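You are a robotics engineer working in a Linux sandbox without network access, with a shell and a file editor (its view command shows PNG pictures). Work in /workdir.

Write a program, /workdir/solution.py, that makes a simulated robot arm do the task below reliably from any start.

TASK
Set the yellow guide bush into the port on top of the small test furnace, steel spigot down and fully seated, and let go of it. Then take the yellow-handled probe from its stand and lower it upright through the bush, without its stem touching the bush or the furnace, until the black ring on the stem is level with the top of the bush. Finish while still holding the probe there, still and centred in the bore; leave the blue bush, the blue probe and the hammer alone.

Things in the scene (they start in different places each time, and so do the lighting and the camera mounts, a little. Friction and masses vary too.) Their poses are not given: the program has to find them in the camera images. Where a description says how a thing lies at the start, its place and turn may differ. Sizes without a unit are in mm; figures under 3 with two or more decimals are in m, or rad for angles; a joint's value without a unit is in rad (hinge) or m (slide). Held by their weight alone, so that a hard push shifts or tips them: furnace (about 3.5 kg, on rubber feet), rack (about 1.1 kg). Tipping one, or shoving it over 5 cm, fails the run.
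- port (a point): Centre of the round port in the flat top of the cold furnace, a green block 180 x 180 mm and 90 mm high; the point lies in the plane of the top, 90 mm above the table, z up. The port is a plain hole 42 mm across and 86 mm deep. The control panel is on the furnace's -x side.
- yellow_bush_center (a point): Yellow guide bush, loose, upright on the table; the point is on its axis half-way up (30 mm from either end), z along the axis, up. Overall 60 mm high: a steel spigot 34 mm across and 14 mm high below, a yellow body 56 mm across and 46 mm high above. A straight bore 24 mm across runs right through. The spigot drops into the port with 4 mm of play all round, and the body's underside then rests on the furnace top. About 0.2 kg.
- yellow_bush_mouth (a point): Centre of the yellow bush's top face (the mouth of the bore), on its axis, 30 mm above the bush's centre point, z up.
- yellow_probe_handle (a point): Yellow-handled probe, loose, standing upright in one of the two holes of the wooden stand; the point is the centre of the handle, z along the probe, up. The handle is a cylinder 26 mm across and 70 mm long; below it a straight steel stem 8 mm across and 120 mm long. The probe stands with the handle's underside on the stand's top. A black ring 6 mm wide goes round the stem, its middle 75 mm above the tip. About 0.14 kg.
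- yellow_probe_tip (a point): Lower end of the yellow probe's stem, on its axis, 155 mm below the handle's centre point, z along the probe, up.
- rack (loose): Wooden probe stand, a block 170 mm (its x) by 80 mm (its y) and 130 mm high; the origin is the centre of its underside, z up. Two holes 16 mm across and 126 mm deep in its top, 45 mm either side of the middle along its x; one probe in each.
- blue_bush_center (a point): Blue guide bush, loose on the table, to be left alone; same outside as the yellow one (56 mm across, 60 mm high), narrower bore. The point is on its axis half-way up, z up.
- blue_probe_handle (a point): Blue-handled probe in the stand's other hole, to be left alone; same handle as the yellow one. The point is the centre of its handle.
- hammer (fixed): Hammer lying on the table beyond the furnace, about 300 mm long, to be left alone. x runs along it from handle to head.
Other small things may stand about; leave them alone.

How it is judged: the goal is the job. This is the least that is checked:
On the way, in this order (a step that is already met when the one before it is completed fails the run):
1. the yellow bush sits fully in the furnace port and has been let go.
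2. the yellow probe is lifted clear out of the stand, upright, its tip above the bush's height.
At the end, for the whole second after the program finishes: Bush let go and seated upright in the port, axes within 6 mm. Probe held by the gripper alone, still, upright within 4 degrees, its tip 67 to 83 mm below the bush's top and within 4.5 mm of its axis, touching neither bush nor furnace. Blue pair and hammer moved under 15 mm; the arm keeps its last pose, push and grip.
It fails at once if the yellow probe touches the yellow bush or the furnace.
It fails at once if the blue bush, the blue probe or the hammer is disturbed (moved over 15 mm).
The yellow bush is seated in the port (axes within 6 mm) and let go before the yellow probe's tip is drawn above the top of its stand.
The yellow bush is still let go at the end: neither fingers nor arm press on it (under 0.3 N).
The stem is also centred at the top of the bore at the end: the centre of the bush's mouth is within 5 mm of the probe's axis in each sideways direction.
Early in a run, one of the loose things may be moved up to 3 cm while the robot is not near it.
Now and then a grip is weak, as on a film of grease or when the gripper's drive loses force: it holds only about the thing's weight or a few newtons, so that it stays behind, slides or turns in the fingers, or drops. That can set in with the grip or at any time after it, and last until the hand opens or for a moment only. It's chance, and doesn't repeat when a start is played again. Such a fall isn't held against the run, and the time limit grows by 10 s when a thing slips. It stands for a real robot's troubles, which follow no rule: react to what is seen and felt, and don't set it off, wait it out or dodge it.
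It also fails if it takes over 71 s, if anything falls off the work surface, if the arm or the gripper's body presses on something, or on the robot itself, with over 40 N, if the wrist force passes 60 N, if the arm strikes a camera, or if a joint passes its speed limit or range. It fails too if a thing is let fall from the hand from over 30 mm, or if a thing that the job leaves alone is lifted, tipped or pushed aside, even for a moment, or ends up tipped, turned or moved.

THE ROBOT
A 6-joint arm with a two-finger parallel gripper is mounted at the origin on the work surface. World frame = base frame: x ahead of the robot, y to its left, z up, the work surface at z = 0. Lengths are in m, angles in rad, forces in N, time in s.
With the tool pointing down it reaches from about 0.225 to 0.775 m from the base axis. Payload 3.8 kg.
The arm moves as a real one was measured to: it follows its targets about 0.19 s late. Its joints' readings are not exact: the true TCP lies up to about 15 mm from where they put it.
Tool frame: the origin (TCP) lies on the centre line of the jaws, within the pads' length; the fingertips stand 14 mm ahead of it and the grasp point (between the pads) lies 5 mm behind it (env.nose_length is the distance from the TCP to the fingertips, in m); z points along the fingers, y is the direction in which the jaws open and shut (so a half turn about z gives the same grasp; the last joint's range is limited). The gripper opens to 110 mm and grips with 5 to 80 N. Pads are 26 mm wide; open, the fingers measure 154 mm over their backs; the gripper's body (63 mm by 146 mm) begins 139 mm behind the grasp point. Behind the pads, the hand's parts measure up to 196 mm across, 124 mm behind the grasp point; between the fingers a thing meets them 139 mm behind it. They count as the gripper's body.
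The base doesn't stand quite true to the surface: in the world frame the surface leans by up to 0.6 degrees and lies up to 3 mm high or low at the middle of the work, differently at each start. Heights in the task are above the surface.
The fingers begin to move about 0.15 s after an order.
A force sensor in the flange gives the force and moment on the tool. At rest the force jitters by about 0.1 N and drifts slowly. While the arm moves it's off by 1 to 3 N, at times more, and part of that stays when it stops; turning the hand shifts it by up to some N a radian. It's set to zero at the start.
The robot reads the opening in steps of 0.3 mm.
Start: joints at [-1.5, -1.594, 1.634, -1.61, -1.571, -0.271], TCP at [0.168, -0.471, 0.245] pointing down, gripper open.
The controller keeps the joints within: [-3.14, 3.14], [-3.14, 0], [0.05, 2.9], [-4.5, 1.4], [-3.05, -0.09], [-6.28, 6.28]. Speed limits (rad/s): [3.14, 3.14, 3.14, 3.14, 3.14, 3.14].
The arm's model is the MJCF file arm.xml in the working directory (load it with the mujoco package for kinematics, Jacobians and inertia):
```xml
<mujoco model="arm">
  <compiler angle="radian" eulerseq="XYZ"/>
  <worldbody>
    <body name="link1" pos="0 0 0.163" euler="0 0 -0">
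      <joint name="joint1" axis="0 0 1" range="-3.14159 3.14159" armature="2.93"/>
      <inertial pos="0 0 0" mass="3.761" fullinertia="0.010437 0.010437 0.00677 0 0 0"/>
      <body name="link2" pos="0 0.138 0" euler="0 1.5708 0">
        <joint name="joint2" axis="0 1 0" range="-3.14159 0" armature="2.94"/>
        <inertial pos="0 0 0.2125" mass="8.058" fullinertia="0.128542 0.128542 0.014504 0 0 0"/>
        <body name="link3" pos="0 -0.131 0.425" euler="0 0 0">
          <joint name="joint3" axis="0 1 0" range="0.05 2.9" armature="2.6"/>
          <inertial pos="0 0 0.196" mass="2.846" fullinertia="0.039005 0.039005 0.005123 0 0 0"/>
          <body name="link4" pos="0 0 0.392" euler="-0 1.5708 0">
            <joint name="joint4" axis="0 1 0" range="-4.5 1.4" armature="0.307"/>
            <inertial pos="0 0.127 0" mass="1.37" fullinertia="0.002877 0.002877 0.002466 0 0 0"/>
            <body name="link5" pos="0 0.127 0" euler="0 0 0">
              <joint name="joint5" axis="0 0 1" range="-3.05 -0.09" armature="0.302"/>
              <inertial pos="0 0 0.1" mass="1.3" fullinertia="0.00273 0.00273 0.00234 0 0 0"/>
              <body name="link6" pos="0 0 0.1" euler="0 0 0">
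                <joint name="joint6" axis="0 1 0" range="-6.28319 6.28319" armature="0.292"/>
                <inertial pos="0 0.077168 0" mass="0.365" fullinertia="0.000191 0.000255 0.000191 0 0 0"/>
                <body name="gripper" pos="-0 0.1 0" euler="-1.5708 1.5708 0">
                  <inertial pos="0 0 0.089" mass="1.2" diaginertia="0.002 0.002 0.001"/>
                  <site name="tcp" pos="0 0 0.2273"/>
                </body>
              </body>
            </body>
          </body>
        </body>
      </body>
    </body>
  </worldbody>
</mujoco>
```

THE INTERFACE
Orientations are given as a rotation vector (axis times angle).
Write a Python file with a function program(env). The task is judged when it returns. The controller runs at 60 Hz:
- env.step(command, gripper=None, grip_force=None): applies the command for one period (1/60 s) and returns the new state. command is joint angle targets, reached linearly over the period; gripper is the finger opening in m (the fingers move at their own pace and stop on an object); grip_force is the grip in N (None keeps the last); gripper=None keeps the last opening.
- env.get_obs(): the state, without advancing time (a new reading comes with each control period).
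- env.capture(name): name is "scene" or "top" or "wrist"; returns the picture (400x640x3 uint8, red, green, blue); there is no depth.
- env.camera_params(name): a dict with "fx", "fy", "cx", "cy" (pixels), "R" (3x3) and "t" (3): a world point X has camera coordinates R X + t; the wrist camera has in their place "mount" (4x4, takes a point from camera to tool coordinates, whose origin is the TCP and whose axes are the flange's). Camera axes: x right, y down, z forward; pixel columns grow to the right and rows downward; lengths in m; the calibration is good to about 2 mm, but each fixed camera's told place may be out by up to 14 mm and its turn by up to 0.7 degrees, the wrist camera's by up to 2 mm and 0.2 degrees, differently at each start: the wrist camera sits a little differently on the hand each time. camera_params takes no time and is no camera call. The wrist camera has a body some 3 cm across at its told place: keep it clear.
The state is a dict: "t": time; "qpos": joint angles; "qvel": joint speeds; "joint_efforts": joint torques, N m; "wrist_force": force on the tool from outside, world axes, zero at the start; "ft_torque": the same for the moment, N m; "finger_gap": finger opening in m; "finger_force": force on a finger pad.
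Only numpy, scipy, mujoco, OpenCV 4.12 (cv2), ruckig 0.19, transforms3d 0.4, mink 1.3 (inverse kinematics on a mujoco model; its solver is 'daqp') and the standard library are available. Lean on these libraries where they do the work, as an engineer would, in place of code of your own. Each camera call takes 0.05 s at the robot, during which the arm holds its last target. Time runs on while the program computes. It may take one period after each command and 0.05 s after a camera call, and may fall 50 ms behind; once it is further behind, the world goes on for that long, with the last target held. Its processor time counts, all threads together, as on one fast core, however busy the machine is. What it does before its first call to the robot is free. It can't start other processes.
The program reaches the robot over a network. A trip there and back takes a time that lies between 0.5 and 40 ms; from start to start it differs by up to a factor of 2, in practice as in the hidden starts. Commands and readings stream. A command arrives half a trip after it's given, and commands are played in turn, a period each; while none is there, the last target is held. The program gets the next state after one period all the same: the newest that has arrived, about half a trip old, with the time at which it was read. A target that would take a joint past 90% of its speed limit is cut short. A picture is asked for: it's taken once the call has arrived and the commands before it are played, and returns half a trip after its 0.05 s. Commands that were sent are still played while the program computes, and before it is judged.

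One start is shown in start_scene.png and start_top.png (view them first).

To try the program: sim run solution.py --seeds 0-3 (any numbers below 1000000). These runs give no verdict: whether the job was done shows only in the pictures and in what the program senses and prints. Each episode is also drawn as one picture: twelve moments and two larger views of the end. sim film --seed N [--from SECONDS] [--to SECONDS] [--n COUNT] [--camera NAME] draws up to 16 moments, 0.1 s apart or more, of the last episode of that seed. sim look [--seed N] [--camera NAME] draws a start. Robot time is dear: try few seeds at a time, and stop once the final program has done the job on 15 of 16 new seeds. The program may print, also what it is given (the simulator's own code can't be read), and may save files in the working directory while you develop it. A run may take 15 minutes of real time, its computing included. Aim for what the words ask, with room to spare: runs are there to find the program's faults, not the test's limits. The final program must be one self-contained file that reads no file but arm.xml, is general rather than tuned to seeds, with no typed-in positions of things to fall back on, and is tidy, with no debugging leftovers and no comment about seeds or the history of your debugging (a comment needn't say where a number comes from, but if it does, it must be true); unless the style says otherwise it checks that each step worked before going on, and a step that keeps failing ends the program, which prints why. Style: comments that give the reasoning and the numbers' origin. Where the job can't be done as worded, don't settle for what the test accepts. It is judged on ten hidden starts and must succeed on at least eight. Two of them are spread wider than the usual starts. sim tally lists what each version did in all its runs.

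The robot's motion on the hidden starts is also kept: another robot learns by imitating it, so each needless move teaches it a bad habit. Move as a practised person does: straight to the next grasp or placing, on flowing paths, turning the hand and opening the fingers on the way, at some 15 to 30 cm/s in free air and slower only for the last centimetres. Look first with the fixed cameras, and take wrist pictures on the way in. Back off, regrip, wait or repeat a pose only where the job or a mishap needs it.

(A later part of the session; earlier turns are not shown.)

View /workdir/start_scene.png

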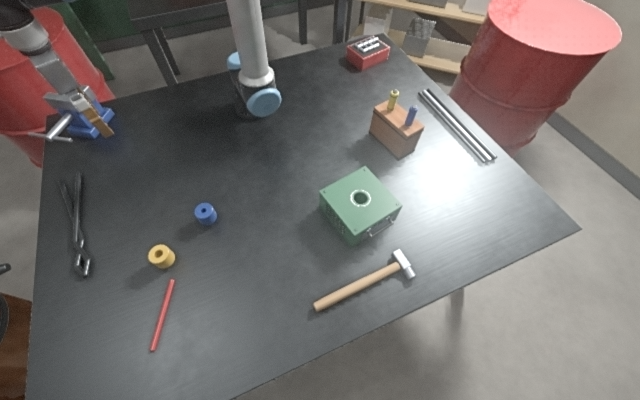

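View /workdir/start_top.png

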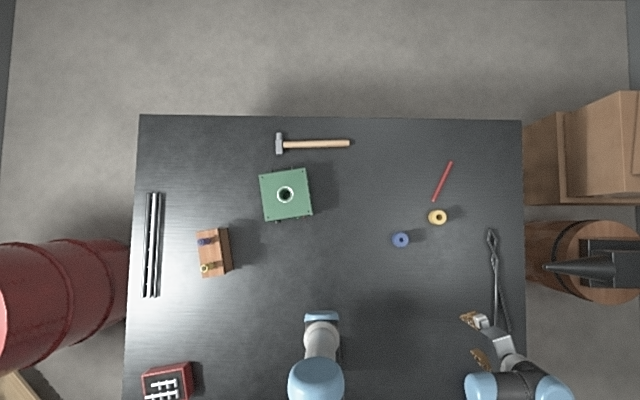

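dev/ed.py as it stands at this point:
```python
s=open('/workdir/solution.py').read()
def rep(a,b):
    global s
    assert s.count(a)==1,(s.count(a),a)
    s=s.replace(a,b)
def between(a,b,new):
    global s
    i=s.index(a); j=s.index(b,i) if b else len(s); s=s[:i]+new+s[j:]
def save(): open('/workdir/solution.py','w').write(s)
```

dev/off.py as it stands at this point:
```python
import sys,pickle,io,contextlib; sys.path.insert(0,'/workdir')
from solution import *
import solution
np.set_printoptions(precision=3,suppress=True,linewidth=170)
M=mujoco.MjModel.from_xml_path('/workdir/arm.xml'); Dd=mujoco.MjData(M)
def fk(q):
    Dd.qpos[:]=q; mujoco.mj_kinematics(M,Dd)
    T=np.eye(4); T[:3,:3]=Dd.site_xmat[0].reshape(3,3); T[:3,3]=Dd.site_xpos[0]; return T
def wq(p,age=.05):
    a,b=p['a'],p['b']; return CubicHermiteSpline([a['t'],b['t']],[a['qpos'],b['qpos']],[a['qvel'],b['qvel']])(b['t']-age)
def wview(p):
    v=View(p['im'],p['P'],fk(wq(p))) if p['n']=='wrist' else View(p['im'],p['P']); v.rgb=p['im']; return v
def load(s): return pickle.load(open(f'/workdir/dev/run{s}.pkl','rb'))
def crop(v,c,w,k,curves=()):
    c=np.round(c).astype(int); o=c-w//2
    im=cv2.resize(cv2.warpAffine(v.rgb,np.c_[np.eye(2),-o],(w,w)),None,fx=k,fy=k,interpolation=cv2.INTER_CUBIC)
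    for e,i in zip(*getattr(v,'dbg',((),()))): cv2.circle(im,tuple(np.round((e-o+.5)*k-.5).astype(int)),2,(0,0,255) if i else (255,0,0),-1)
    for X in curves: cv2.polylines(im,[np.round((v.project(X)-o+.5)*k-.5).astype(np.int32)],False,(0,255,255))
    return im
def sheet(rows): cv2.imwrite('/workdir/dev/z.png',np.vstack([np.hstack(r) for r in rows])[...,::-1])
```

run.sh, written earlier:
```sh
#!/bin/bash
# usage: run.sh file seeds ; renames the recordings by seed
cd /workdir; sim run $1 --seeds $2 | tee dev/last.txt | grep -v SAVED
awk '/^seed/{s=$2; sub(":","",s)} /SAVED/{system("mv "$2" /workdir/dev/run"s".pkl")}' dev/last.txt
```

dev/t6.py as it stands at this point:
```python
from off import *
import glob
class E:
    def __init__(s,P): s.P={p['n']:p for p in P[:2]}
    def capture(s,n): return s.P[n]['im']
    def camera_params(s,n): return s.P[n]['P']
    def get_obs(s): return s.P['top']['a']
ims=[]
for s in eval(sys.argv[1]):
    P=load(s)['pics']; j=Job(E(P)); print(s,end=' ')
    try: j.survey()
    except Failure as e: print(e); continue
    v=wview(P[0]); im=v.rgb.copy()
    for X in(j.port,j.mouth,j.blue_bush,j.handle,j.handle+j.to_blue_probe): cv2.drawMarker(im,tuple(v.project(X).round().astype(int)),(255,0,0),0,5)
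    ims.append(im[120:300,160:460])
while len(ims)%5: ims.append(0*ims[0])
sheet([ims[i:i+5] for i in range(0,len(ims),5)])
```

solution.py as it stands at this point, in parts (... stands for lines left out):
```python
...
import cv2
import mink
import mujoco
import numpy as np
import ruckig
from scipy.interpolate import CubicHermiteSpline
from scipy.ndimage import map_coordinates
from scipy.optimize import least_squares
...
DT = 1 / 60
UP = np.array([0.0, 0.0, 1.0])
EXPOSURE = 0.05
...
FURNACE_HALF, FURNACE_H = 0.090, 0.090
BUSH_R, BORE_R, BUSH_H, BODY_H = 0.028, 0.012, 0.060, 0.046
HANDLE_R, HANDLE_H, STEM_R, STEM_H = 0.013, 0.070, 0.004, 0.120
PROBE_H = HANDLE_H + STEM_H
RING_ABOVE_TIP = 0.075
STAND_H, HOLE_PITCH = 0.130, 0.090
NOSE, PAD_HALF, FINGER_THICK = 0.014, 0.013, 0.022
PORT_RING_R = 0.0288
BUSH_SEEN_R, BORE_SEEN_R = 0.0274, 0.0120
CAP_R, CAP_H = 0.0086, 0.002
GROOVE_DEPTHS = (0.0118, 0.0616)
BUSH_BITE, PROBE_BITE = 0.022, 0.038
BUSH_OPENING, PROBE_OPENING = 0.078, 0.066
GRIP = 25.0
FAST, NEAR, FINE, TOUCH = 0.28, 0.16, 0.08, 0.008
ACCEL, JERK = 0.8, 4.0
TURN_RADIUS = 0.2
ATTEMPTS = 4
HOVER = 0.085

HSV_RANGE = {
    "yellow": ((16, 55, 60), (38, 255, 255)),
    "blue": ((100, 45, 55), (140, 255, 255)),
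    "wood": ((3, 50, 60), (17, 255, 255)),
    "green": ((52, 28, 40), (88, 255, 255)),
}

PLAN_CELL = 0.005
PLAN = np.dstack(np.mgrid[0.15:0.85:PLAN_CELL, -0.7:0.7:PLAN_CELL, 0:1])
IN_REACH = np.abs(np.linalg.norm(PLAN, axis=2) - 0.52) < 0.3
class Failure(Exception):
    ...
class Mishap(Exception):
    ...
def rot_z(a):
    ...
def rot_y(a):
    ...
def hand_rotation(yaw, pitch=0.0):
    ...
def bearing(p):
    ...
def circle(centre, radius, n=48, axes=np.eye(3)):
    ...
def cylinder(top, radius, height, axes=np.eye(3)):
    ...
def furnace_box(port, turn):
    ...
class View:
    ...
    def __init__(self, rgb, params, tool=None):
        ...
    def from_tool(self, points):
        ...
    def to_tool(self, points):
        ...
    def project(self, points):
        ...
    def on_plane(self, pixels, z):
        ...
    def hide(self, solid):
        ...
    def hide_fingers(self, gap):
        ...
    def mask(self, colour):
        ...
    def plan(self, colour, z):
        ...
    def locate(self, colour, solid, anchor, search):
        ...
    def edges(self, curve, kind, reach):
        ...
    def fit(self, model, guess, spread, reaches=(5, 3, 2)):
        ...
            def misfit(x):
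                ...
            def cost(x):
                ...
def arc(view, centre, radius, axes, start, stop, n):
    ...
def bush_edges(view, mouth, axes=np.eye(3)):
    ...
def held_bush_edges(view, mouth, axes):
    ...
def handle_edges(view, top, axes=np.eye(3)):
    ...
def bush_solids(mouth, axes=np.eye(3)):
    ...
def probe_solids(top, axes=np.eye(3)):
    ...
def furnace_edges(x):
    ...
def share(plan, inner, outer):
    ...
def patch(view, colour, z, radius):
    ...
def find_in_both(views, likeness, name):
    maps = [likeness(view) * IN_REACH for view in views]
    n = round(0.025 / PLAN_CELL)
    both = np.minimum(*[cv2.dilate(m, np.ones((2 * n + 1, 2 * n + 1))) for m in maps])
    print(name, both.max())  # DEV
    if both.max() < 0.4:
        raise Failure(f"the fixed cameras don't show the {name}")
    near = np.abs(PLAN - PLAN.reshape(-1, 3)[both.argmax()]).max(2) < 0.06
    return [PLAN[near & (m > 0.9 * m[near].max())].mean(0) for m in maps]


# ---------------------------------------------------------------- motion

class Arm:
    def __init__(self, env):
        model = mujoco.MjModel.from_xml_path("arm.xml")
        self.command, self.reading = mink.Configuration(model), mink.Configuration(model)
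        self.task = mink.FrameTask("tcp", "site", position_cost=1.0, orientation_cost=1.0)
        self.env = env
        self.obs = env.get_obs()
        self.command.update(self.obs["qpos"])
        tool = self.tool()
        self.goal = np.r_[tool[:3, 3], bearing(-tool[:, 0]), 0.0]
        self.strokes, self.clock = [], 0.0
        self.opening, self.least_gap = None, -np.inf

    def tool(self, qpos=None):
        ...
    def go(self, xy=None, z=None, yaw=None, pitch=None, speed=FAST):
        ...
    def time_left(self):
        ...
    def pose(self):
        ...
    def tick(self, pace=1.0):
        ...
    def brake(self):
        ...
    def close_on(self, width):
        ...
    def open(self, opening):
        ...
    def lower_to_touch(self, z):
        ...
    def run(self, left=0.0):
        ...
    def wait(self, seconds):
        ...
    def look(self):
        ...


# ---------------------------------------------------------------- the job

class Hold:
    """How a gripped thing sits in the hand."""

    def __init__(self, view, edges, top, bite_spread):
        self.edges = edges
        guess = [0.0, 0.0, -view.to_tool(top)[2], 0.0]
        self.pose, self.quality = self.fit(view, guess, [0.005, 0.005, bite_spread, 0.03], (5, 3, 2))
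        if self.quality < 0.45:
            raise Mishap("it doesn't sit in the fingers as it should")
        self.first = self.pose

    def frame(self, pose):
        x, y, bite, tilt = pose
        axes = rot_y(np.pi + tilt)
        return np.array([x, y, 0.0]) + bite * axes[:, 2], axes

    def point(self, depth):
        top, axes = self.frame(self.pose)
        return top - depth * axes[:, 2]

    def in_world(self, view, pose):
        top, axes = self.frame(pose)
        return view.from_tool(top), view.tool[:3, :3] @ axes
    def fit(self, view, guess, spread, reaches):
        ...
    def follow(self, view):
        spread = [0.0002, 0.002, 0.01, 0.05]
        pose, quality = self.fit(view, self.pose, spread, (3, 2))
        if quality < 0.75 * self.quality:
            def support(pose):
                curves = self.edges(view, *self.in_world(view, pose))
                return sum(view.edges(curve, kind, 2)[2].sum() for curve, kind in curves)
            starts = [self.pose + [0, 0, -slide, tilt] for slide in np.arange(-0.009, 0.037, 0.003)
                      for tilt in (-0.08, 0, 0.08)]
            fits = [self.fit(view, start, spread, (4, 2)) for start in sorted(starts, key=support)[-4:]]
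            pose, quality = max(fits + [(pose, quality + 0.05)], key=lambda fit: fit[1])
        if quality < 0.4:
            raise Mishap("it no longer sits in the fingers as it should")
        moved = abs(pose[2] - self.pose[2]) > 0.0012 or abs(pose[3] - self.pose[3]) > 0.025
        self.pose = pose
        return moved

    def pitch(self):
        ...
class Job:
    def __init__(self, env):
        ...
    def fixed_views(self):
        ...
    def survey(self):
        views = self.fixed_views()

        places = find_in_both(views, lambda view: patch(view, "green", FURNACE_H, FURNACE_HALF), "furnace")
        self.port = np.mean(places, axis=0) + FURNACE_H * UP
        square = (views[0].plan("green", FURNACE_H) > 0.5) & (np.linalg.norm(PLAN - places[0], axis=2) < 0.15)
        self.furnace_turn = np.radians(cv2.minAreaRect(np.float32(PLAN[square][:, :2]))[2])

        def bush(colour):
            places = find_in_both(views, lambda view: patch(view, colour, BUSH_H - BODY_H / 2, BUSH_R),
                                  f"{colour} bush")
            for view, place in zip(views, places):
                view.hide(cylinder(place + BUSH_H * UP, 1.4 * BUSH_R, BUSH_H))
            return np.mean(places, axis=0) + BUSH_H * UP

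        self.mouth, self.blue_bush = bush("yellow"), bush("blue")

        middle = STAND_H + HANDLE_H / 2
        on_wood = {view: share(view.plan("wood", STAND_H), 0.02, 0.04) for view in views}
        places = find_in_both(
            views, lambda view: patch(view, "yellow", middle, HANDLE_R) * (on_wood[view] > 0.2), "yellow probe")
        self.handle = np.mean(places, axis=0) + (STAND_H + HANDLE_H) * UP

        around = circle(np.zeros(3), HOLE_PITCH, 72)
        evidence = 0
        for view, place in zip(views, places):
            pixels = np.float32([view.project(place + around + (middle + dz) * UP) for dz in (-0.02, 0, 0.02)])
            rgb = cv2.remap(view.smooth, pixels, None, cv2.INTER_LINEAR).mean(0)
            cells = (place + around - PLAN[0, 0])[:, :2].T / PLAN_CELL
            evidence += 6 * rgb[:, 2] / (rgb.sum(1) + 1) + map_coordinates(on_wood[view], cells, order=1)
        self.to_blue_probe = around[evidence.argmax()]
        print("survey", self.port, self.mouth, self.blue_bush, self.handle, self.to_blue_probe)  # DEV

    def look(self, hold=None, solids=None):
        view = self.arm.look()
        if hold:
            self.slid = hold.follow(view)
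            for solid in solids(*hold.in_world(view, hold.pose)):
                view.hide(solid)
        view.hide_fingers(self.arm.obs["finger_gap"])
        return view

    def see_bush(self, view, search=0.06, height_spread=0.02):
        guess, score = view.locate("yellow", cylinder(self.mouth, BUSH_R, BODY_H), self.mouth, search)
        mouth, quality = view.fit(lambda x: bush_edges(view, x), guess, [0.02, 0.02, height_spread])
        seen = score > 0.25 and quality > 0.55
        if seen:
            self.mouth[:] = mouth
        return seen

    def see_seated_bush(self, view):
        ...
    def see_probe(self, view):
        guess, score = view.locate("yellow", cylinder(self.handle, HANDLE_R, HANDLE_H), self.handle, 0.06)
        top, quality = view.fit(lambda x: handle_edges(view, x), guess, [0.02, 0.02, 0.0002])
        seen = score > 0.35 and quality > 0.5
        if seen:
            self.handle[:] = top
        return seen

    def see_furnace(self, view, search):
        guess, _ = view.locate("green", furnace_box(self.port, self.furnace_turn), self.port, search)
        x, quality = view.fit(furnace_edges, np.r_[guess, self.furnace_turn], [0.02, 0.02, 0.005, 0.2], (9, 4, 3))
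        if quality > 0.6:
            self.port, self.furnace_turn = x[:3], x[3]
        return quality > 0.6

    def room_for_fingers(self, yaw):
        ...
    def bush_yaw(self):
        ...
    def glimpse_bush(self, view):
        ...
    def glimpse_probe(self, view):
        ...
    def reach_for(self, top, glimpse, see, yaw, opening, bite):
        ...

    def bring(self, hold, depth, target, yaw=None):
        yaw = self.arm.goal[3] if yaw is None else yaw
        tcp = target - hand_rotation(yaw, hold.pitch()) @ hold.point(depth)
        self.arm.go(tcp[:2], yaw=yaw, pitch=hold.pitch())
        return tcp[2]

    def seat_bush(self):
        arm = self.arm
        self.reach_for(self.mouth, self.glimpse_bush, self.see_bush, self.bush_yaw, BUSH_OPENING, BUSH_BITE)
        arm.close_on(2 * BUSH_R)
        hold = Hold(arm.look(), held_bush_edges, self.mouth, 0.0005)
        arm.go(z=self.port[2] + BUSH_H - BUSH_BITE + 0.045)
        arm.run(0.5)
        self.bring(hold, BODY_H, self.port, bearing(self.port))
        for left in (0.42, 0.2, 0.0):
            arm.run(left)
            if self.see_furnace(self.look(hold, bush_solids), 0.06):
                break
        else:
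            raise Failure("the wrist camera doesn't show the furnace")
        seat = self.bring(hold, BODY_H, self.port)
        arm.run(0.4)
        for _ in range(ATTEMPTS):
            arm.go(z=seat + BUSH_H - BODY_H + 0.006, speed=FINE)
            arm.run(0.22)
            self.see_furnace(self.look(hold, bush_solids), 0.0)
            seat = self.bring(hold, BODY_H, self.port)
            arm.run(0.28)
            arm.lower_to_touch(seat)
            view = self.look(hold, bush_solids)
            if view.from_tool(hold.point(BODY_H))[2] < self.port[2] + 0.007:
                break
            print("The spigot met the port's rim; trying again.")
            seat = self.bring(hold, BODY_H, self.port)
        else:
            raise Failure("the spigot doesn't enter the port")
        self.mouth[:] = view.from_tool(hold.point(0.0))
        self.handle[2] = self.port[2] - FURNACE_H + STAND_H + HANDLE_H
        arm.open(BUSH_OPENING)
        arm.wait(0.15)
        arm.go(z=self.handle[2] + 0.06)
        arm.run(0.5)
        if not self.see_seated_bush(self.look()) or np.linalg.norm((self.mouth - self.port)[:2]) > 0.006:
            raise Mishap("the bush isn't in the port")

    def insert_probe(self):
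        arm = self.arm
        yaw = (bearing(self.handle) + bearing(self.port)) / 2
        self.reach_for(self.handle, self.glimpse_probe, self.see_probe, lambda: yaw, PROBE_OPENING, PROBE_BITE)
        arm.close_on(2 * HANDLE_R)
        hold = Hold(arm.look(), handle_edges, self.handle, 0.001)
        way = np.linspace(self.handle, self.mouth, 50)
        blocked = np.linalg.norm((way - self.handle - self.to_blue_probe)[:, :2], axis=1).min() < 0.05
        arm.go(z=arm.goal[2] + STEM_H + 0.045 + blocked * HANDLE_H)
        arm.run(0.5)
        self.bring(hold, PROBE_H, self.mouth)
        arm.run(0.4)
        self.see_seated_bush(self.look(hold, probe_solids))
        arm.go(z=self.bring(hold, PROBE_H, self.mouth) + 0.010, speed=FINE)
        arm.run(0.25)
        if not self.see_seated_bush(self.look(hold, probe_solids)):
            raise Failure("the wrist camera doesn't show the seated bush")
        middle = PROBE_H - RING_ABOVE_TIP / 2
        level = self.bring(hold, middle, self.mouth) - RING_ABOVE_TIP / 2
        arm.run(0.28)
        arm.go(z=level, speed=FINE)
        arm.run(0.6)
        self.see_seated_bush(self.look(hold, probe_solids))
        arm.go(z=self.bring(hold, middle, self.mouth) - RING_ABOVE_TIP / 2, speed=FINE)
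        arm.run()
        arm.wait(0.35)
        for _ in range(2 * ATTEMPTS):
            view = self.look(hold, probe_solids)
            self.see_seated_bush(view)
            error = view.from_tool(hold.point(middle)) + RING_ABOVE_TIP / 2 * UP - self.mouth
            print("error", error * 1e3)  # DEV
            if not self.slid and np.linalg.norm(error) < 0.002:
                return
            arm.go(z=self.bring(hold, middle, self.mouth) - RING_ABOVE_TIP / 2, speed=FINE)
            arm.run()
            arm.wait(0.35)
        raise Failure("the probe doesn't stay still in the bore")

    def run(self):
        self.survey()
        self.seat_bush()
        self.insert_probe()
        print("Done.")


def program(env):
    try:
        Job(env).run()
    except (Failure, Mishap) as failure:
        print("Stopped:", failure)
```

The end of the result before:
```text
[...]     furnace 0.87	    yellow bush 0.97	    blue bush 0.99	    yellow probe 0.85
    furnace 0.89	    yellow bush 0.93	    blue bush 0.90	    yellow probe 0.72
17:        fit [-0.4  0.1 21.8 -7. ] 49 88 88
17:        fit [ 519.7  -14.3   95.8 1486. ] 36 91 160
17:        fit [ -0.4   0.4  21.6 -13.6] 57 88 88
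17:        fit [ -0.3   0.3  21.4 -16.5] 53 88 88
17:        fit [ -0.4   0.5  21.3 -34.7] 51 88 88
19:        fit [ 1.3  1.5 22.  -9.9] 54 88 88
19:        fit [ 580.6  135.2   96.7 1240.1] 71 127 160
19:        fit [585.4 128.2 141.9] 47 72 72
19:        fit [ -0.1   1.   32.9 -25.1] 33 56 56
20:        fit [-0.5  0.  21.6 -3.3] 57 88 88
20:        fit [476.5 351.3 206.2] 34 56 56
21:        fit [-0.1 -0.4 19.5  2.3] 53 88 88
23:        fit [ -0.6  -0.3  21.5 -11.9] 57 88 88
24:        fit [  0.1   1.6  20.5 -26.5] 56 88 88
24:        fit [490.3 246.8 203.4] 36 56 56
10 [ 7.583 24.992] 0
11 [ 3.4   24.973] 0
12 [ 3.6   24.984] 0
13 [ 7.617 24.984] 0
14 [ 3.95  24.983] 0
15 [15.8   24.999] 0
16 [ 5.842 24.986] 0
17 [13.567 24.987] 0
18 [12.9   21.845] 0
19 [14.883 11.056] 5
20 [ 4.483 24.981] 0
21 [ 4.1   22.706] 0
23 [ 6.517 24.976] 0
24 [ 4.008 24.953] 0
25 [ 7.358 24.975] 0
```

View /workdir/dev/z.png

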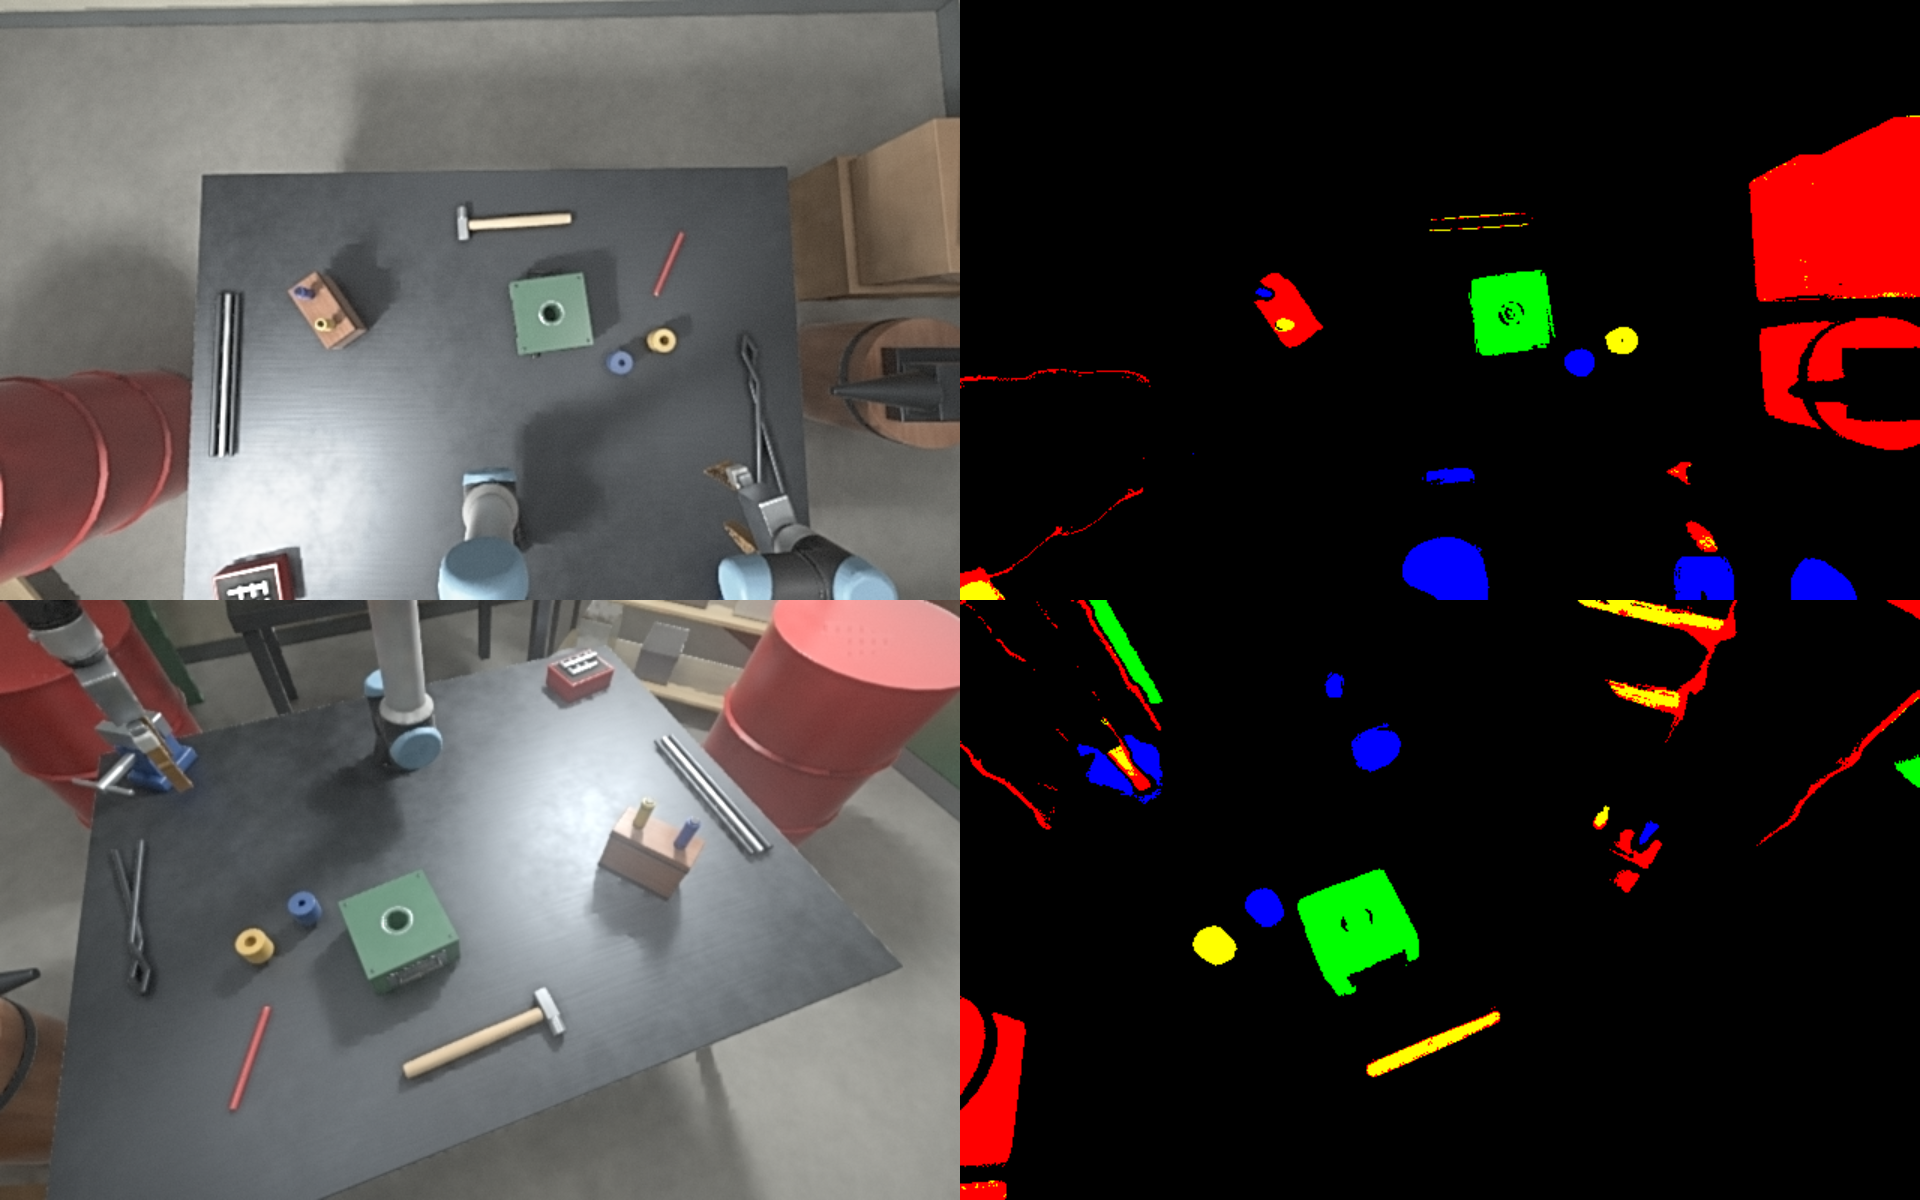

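```bash
cd /workdir/dev; python - <<'E'
from ed import *
rep('(16, 55, 60)','(16, 45, 60)'); rep('(3, 50, 60), (17','(2, 35, 60), (15')
between('    both = np.minimum','# ---------------------------------------------------------------- motion','''    both = np.mean([cv2.dilate(m, np.ones((2 * n + 1, 2 * n + 1))) for m in maps], axis=0)
    print(name, both.max())  # DEV
    if both.max() < 0.35:
        raise Failure(f"the fixed cameras don't show the {name}")
    near = np.abs(PLAN - PLAN.reshape(-1, 3)[both.argmax()]).max(2) < 0.06
    return {view: PLAN[near & (m > 0.9 * m[near].max())].mean(0)
            for view, m in zip(views, maps) if m[near].max() > 0.3}


def mean_place(places, z):
    return np.mean(list(places.values()), axis=0) + z * UP


def find_bush(views, colour):
    places = find_in_both(views, lambda view: patch(view, colour, BUSH_H - BODY_H / 2, BUSH_R), f"{colour} bush")
    for view, place in places.items():
        view.hide(cylinder(place + BUSH_H * UP, 1.4 * BUSH_R, BUSH_H))
    return mean_place(places, BUSH_H)


''')
between('        self.port = np.mean(places','        middle = STAND_H','''        self.port = mean_place(places, FURNACE_H)
        view, place = next(iter(places.items()))
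        square = (view.plan("green", FURNACE_H) > 0.5) & (np.linalg.norm(PLAN - place, axis=2) < 0.15)
        self.furnace_turn = np.radians(cv2.minAreaRect(np.float32(PLAN[square][:, :2]))[2])

        self.mouth, self.blue_bush = find_bush(views, "yellow"), find_bush(views, "blue")

''')
between('        on_wood =','        around =','''        on_wood = {view: share(view.plan("wood", STAND_H), 0.02, 0.04) for view in views}
        by_stand = cv2.dilate(np.maximum(*on_wood.values()), np.ones((15, 15))) > 0.55
        places = find_in_both(views, lambda view: patch(view, "yellow", middle, HANDLE_R) * by_stand, "yellow probe")
        self.handle = mean_place(places, STAND_H + HANDLE_H)

''')
rep('for view, place in zip(views, places):\n            pixels','for view, place in places.items():\n            pixels')
rep('''    def __init__(self, view, edges, top, bite_spread):
        self.edges = edges''','''    def __init__(self, view, top, length, edges, solids):
        self.length, self.edges, self.solids = length, edges, solids''')
rep('0.005, bite_spread,','0.005, 0.0008,')
rep('self.quality < 0.45','self.quality < 0.35'); rep('self.first = self.pose','self.slid = False')
between('        if quality < 0.4:','    def pitch','''        if quality < 0.35:
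            return False
        self.slid = np.linalg.norm(self.point(self.length, pose) - self.point(self.length)) > 0.0012
        if self.slid:
            print("SLID", (pose - self.pose) * 1e3)  # DEV
            self.pose = pose
        return True

''')
rep('''    def point(self, depth):
        top, axes = self.frame(self.pose)''','''    def point(self, depth, pose=None):
        top, axes = self.frame(self.pose if pose is None else pose)''')
between('    def look(self, hold','    def see_bush','''    def look(self, hold=None):
        for _ in range(ATTEMPTS):
            view = self.arm.look()
            if hold is None or hold.follow(view):
                break
            self.arm.wait(0.15)
        else:
            raise Failure("the wrist camera can't make out the thing in the fingers")
        if hold is not None:
            for solid in hold.solids(*hold.in_world(view, hold.pose)):
                view.hide(solid)
        view.hide_fingers(self.arm.obs["finger_gap"])
        return view

''')
import ed
ed.s=ed.s.replace('hold, bush_solids)','hold)').replace('hold, probe_solids)','hold)')
rep('held_bush_edges, self.mouth, 0.0005','self.mouth, BUSH_H, held_bush_edges, bush_solids')
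rep('handle_edges, self.handle, 0.001','self.handle, PROBE_H, handle_edges, probe_solids')
rep('        self.handle[2] = self.port[2] - FURNACE_H + STAND_H + HANDLE_H\n','')
rep('''            self.port, self.furnace_turn = x[:3], x[3]
''','''            self.port, self.furnace_turn = x[:3], x[3]
            self.handle[2] = self.port[2] - FURNACE_H + STAND_H + HANDLE_H
''')
ed.s=ed.s.replace('quality > 0.6','quality > 0.5')
rep('or np.linalg.norm((self.mouth - self.port)[:2]) > 0.006','or not self.bush_is_seated()')
rep('''    def insert_probe''','''    def bush_is_seated(self):
        off = self.mouth - self.port - BODY_H * UP
        return np.linalg.norm(off[:2]) < 0.006 and abs(off[2]) < 0.007

    def stand_off(self, top, opening):
        arm = self.arm
        arm.open(opening)
        arm.go(z=max(arm.goal[2], top[2] + HOVER), pitch=0.0)
        arm.run()
        arm.wait(0.35)
        return self.look()

    def find_bush_again(self):
        arm = self.arm
        view = self.stand_off(self.mouth, BUSH_OPENING)
        heights = self.port[2] + BUSH_H, self.port[2] + BUSH_H - FURNACE_H
        for place in [self.mouth.copy()] + [np.r_[arm.goal[:2], z] for z in heights]:
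            self.mouth[:] = place
            if self.see_bush(view, 0.12):
                return
        arm.go(z=max(arm.goal[2], arm.start[2]))
        arm.go(arm.start[:2], yaw=arm.start[3])
        arm.run()
        self.mouth[:] = find_bush(self.fixed_views(), "yellow")

    def find_probe_again(self):
        view = self.stand_off(self.handle, PROBE_OPENING)
        stand = self.handle.copy()
        self.handle[:] = self.mouth + HANDLE_H * UP
        if not self.see_probe(view):
            self.handle[:] = stand

    def insert_probe''')
rep('''    def seat_bush(self):
        arm = self.arm
''','''    def seat_bush(self):
        if not self.bush_is_seated():
            self.carry_bush_to_port()
        self.arm.go(z=self.handle[2] + 0.06)
        self.arm.run(0.5)
        if not (self.see_seated_bush(self.look()) and self.bush_is_seated()):
            raise Mishap("it isn't in the port")

    def carry_bush_to_port(self):
        arm = self.arm
''')
between('''        arm.go(z=self.handle[2] + 0.06)
        arm.run(0.5)
        if not self.see''','    def bush_is_seated','\n')
rep('        self.strokes, self.clock = [], 0.0\n','        self.start = self.goal.copy()\n        self.strokes, self.clock = [], 0.0\n')
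rep('''        self.seat_bush()
        self.insert_probe()
''','''        for name, step, recover in (("bush", self.seat_bush, self.find_bush_again),
                                    ("probe", self.insert_probe, self.find_probe_again)):
            for attempt in range(ATTEMPTS):
                if attempt:
                    recover()
                try:
                    step()
                    break
                except Mishap as mishap:
                    print(f"Trouble with the {name}: {mishap}.")
            else:
                raise Failure(f"{ATTEMPTS} attempts with the {name} failed")
''')
rep('except (Failure, Mishap) as','except Failure as')
save()
E
cat > fault.sh <<'E'
#!/bin/bash
# fault.sh seeds grasp_number delay : let go of the thing `delay` s after that grasp, until the hand is opened
cd /workdir; (cat solution.py dev/rec.py; cat <<F
class Fault(Rec):
    n=0; last=None; t0=None
    def step(s,q,gripper=None,grip_force=None):
        o=s.env.get_obs()
        if gripper==0 and s.last!=0: s.n+=1; s.t0=None
        s.last=gripper
        if gripper==0 and s.n==$2:
            if s.t0 is None and o['finger_force']>20: s.t0=o['t']; s.gap=o['finger_gap']
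            if s.t0 is not None and 0<o['t']-s.t0-$3<${4:-0.3}: gripper=s.gap+.006
        return Rec.step(s,q,gripper,grip_force)
_program=program
def program(env):
    env=Fault(env)
    try: _program(env)
    finally: env.save()
F
) > dev/faulty.py; dev/run.sh dev/faulty.py $1 > dev/o$1.txt;  grep -vE "look|fit|furnace 0|bush 0|probe 0|survey|printed" dev/o$1.txt
E
chmod +x fault.sh; cd ..; python dev/t6.py "range(26)" | grep -v survey | paste - - - - | sed -E 's/(\.[0-9]{2})[0-9]+/\1/g'; dev/fault.sh 22 1 0.0 0.6; dev/fault.sh 26-27 1 1.15; dev/fault.sh 28 2 0.3;  dev/fault.sh 29 2 1.45
```

View /workdir/dev/z.png

```text
0 furnace 0.90	yellow bush 0.98	blue bush 0.96	yellow probe 0.94
1 furnace 0.94	yellow bush 0.95	blue bush 0.99	yellow probe 0.91
2 furnace 0.92	yellow bush 0.98	blue bush 0.95	yellow probe 0.93
3 furnace 0.94	yellow bush 0.95	blue bush 0.99	yellow probe 0.92
4 furnace 0.91	yellow bush 0.93	blue bush 0.99	yellow probe 0.94
5 furnace 0.92	yellow bush 0.97	blue bush 0.96	yellow probe 0.92
6 furnace 0.93	yellow bush 0.98	blue bush 0.98	yellow probe 0.94
7 furnace 0.91	yellow bush 0.96	blue bush 0.97	yellow probe 0.92
8 furnace 0.89	yellow bush 0.98	blue bush 0.97	yellow probe 0.90
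9 furnace 0.90	yellow bush 0.94	blue bush 0.99	yellow probe 0.91
10 furnace 0.92	yellow bush 0.98	blue bush 0.96	yellow probe 0.93
11 furnace 0.92	yellow bush 0.96	blue bush 0.99	yellow probe 0.90
12 furnace 0.90	yellow bush 0.94	blue bush 0.99	yellow probe 0.89
13 furnace 0.94	yellow bush 0.96	blue bush 0.99	yellow probe 0.91
14 furnace 0.92	yellow bush 0.97	blue bush 0.97	yellow probe 0.92
15 furnace 0.92	yellow bush 0.95	blue bush 0.99	yellow probe 0.92
16 furnace 0.93	yellow bush 0.96	blue bush 0.99	yellow probe 0.92
17 furnace 0.91	yellow bush 0.98	blue bush 0.98	yellow probe 0.93
18 furnace 0.91	yellow bush 0.98	blue bush 0.98	yellow probe 0.90
19 furnace 0.91	yellow bush 0.95	blue bush 0.99	yellow probe 0.87
20 furnace 0.91	yellow bush 0.98	blue bush 0.97	yellow probe 0.92
21 furnace 0.92	yellow bush 0.97	blue bush 0.99	yellow probe 0.88
22 furnace 0.94	yellow bush 0.97	blue bush 0.97	yellow probe 0.93
23 furnace 0.93	yellow bush 0.99	blue bush 0.98	yellow probe 0.92
24 furnace 0.91	yellow bush 0.97	blue bush 0.99	yellow probe 0.92
25 furnace 0.91	yellow bush 0.95	blue bush 0.95	yellow probe 0.80
seed 22: stopped at 20.41 s: the program stopped with an error, or used up its computing time (20.41 s, 0.07 s of it while the program computed)
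  peaks (forces smoothed over 0.04 s; joint_speed as a share of its limit): {'wrist_N': 8.82, 'joint_speed': 0.23}
    Traceback (most recent call last):
      File "/workdir/dev/faulty.py", line 739, in program
        try: _program(env)
             ~~~~~~~~^^^^^
      File "/workdir/dev/faulty.py", line 711, in program
        Job(env).run()
        ~~~~~~~~~~~~^^
      File "/workdir/dev/faulty.py", line 700, in run
        step()
        ~~~~^^
      File "/workdir/dev/faulty.py", line 685, in insert_probe
        if not self.slid and np.linalg.norm(error) < 0.002:
               ^^^^^^^^^
    AttributeError: 'Job' object has no attribute 'slid'
    grip 3.275 0.054292 24.976439809558073
    Trouble with the bush: it slipped out of the fingers.
    grip 6.6417 0.054292 24.98734944411126
    touch 10.375 0.44050256923386377
    grip 15.2667 0.023545 24.99739147252285
    error [-0.02933402 -0.08363668 -0.01669534]
seed 22 drawn, picture: /workdir/pics/film_35_22.png
1 run
seed 26: ran (27.12 s, 0.14 s of it while the program computed)
  peaks (forces smoothed over 0.04 s; joint_speed as a share of its limit): {'wrist_N': 6.12, 'joint_speed': 0.23}
    grip 3.625 0.054015 24.976731269093193
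    Trouble with the bush: it slipped out of the fingers.
    Trouble with the bush: the wrist camera lost it.
    Trouble with the bush: the wrist camera lost it.
    Trouble with the bush: the wrist camera lost it.
    Stopped: 4 attempts with the bush failed
seed 27: ran (25.67 s, 0.12 s of it while the program computed)
  peaks (forces smoothed over 0.04 s; joint_speed as a share of its limit): {'wrist_N': 3.64, 'joint_speed': 0.21}
    grip 3.475 0.053461 24.99753333082822
    Trouble with the bush: it slipped out of the fingers.
    Trouble with the bush: the wrist camera lost it.
    Trouble with the bush: the wrist camera lost it.
    Trouble with the bush: the wrist camera lost it.
    Stopped: 4 attempts with the bush failed
seed 26 drawn, picture: /workdir/pics/film_37_26.png
seed 27 drawn, picture: /workdir/pics/film_37_27.png
2 run
seed 28: stopped at 20.36 s: the program stopped with an error, or used up its computing time (20.36 s, 0.07 s of it while the program computed)
  peaks (forces smoothed over 0.04 s; joint_speed as a share of its limit): {'wrist_N': 7.59, 'joint_speed': 0.24}
    Traceback (most recent call last):
      File "/workdir/dev/faulty.py", line 739, in program
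        try: _program(env)
             ~~~~~~~~^^^^^
      File "/workdir/dev/faulty.py", line 711, in program
        Job(env).run()
        ~~~~~~~~~~~~^^
      File "/workdir/dev/faulty.py", line 700, in run
        step()
        ~~~~^^
      File "/workdir/dev/faulty.py", line 685, in insert_probe
        if not self.slid and np.linalg.norm(error) < 0.002:
               ^^^^^^^^^
    AttributeError: 'Job' object has no attribute 'slid'
    grip 4.0333 0.053461 24.997188134028647
    touch 8.25 -1.9099651937008604
    grip 12.4333 0.023545 24.997629849001726
    Trouble with the probe: it slipped out of the fingers.
    grip 16.0833 0.023545 24.99802357847784
    error [-0.12612574  0.05647681 -0.05386339]
seed 28 drawn, picture: /workdir/pics/film_38_28.png
1 run
seed 29: ran (18.4 s, 0.14 s of it while the program computed)
  peaks (forces smoothed over 0.04 s; joint_speed as a share of its limit): {'wrist_N': 11.52, 'joint_speed': 0.36}
    grip 3.7917 0.053461 24.992790891399217
    touch 7.6833 -0.42137591209850944
    grip 11.6 0.023545 24.979097954587814
    Trouble with the probe: it slipped out of the fingers.
    Trouble with the probe: the wrist camera doesn't show it.
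    Trouble with the probe: the wrist camera doesn't show it.
    Trouble with the probe: the wrist camera doesn't show it.
    Stopped: 4 attempts with the probe failed
seed 29 drawn, picture: /workdir/pics/film_39_29.png
1 run
```

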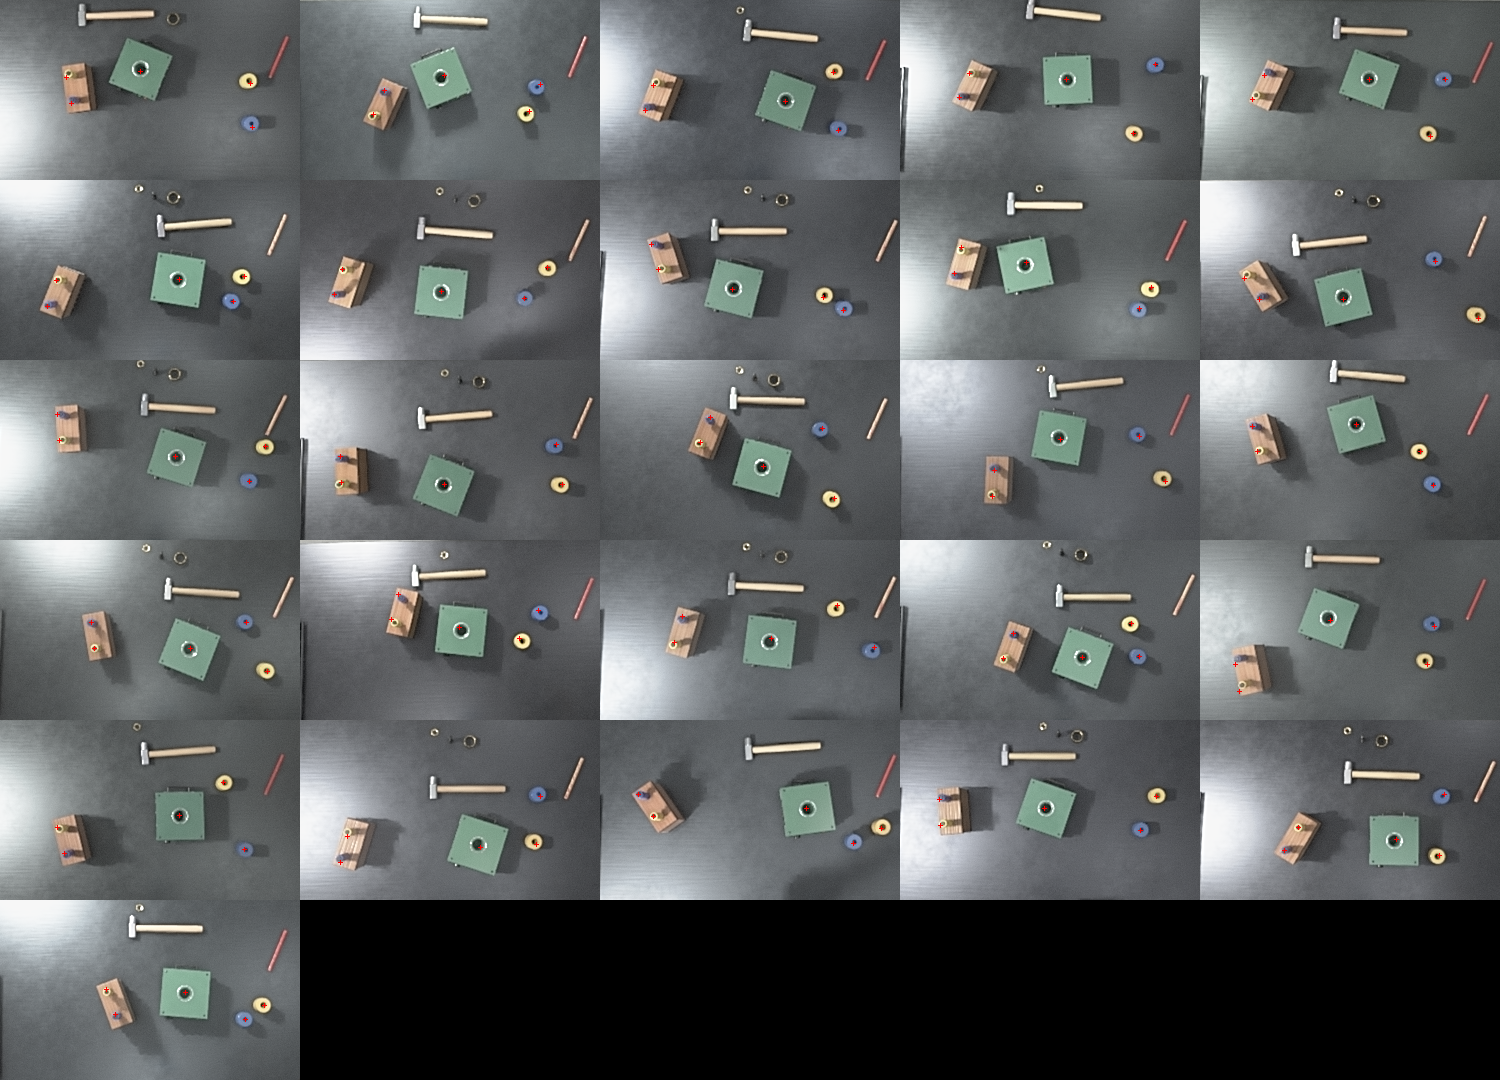

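```bash
cd /workdir; sed -i 's/if not self.slid and np/if not hold.slid and np/' solution.py; cat > dev/t9.py <<'E'
from off import *
rows=[]
for s,I in((26,(5,9,12)),(27,(5,9,12)),(29,(12,13,-1))):
    P=load(s)['pics']; print([(i,p['n'][0],p['b']['t']) for i,p in enumerate(P)]); rows.append([P[i]['im'] for i in I])
sheet(rows)
for s,t in((18,12.9),(19,14.88),(21,4.1)):
    print(s); print(np.array([(o['t'],o['finger_force'],o['finger_gap']*1e3,o['wrist_force'][2]) for _,_,o in load(s)['log'] if abs(o['t']-t)<.13]).T)
E
python dev/t9.py
```

View /workdir/dev/z.png

```text
[(0, 't', 0.0583), (1, 's', 0.1167), (2, 'w', 1.8083), (3, 'w', 2.425), (4, 'w', 3.6917), (5, 'w', 5.2917), (6, 'w', 6.0167), (7, 't', 8.575), (8, 's', 8.6333), (9, 'w', 10.3417), (10, 'w', 11.2667), (11, 'w', 11.525), (12, 'w', 11.7333), (13, 'w', 11.9417), (14, 'w', 13.2917), (15, 't', 15.4583), (16, 's', 15.5167), (17, 'w', 17.2333), (18, 'w', 18.0833), (19, 'w', 18.35), (20, 'w', 18.5583), (21, 'w', 18.7667), (22, 'w', 20.1083), (23, 't', 22.2833), (24, 's', 22.3417), (25, 'w', 24.05), (26, 'w', 24.975), (27, 'w', 25.2333), (28, 'w', 25.45), (29, 'w', 25.6667)]
[(0, 't', 0.0583), (1, 's', 0.1167), (2, 'w', 1.7167), (3, 'w', 2.3083), (4, 'w', 3.5333), (5, 'w', 5.7583), (6, 't', 8.0833), (7, 's', 8.1417), (8, 'w', 9.8583), (9, 'w', 10.4583), (10, 'w', 10.7167), (11, 'w', 10.925), (12, 'w', 11.1333), (13, 'w', 12.475), (14, 't', 14.6083), (15, 's', 14.6667), (16, 'w', 16.3833), (17, 'w', 16.975), (18, 'w', 17.2333), (19, 'w', 17.4417), (20, 'w', 17.65), (21, 'w', 19.0), (22, 't', 21.1333), (23, 's', 21.1917), (24, 'w', 22.9), (25, 'w', 23.4917), (26, 'w', 23.75), (27, 'w', 23.9583), (28, 'w', 24.1667)]
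[(0, 't', 0.0583), (1, 's', 0.1083), (2, 'w', 1.6333), (3, 'w', 1.9417), (4, 'w', 2.675), (5, 'w', 3.85), (6, 'w', 5.6917), (7, 'w', 6.2833), (8, 'w', 7.75), (9, 'w', 8.6167), (10, 'w', 9.575), (11, 'w', 10.1667), (12, 'w', 11.6667), (13, 'w', 13.3917), (14, 'w', 14.1833), (15, 'w', 15.175), (16, 'w', 15.4917), (17, 'w', 15.8), (18, 'w', 16.2417), (19, 'w', 16.3), (20, 'w', 16.3583), (21, 'w', 16.45), (22, 'w', 16.8917), (23, 'w', 16.95), (24, 'w', 17.0083), (25, 'w', 17.1)]
18
[[12.783 12.8   12.817 12.833 12.85  12.867 12.883 12.9   12.917 12.933 12.95  12.967 12.983 13.    13.017]
 [21.845 21.845 21.845 21.845 21.845 21.845 21.845 21.845 21.845 21.845 21.845 21.845 21.845 21.845 21.845]
 [22.991 22.991 22.991 22.991 22.991 22.991 22.991 22.991 22.991 22.991 22.991 22.991 22.991 22.991 22.991]
 [-1.399 -1.729 -0.95  -1.436 -1.382 -1.222 -1.864 -1.108 -2.061 -1.63  -0.639 -0.107 -1.234 -0.919 -1.525]]
19
[[14.783 14.8   14.817 14.833 14.85  14.867 14.883 14.9   14.917 14.933 14.95  14.967 14.983 15.   ]
 [24.996 24.996 18.873 14.126 12.289 11.458 11.056 25.06  25.001 25.    25.    25.    25.    25.   ]
 [23.545 23.545 23.268 23.545 23.822 23.822 23.822 22.991 22.991 22.991 22.991 22.991 22.991 22.991]
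 [-0.539 -1.545 -1.961 -1.193 -1.821 -1.242 -0.873 -1.954 -1.601 -1.984 -1.295 -1.487 -1.882 -1.005]]
21
[[ 3.983  4.     4.017  4.033  4.05   4.067  4.083  4.1    4.117  4.133  4.15   4.167  4.183  4.2    4.217]
 [24.981 24.981 24.981 24.981 24.981 24.981 25.876 22.706 25.107 25.    25.    25.    24.999 25.    24.999]
 [54.015 54.015 54.015 54.015 54.015 54.015 53.461 53.184 52.907 52.907 52.907 52.907 52.907 52.907 52.907]
 [-1.087 -1.629 -2.405 -2.601 -1.882 -1.533 -1.112 -0.358 -2.012 -1.947 -2.121 -1.265 -1.321 -1.469 -0.854]]
```

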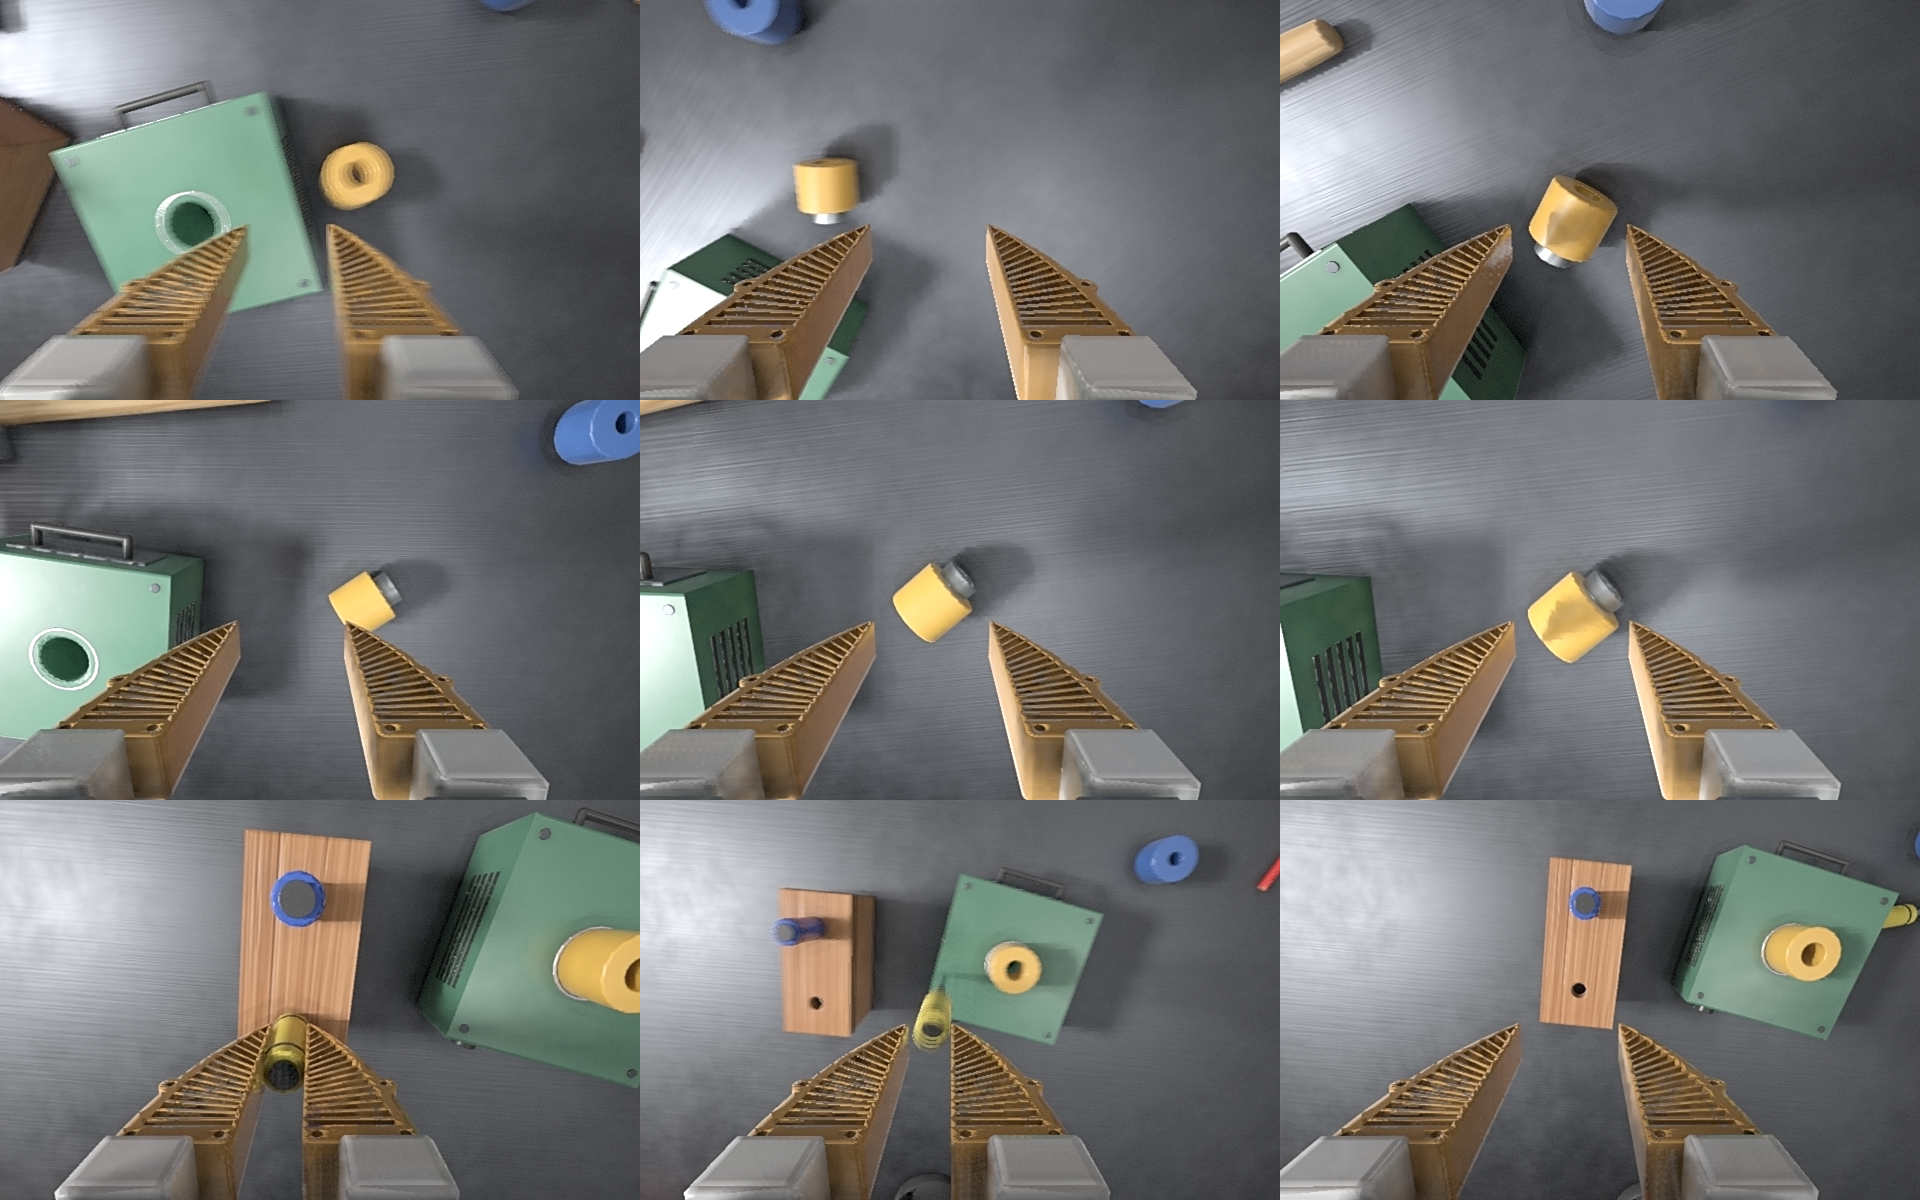

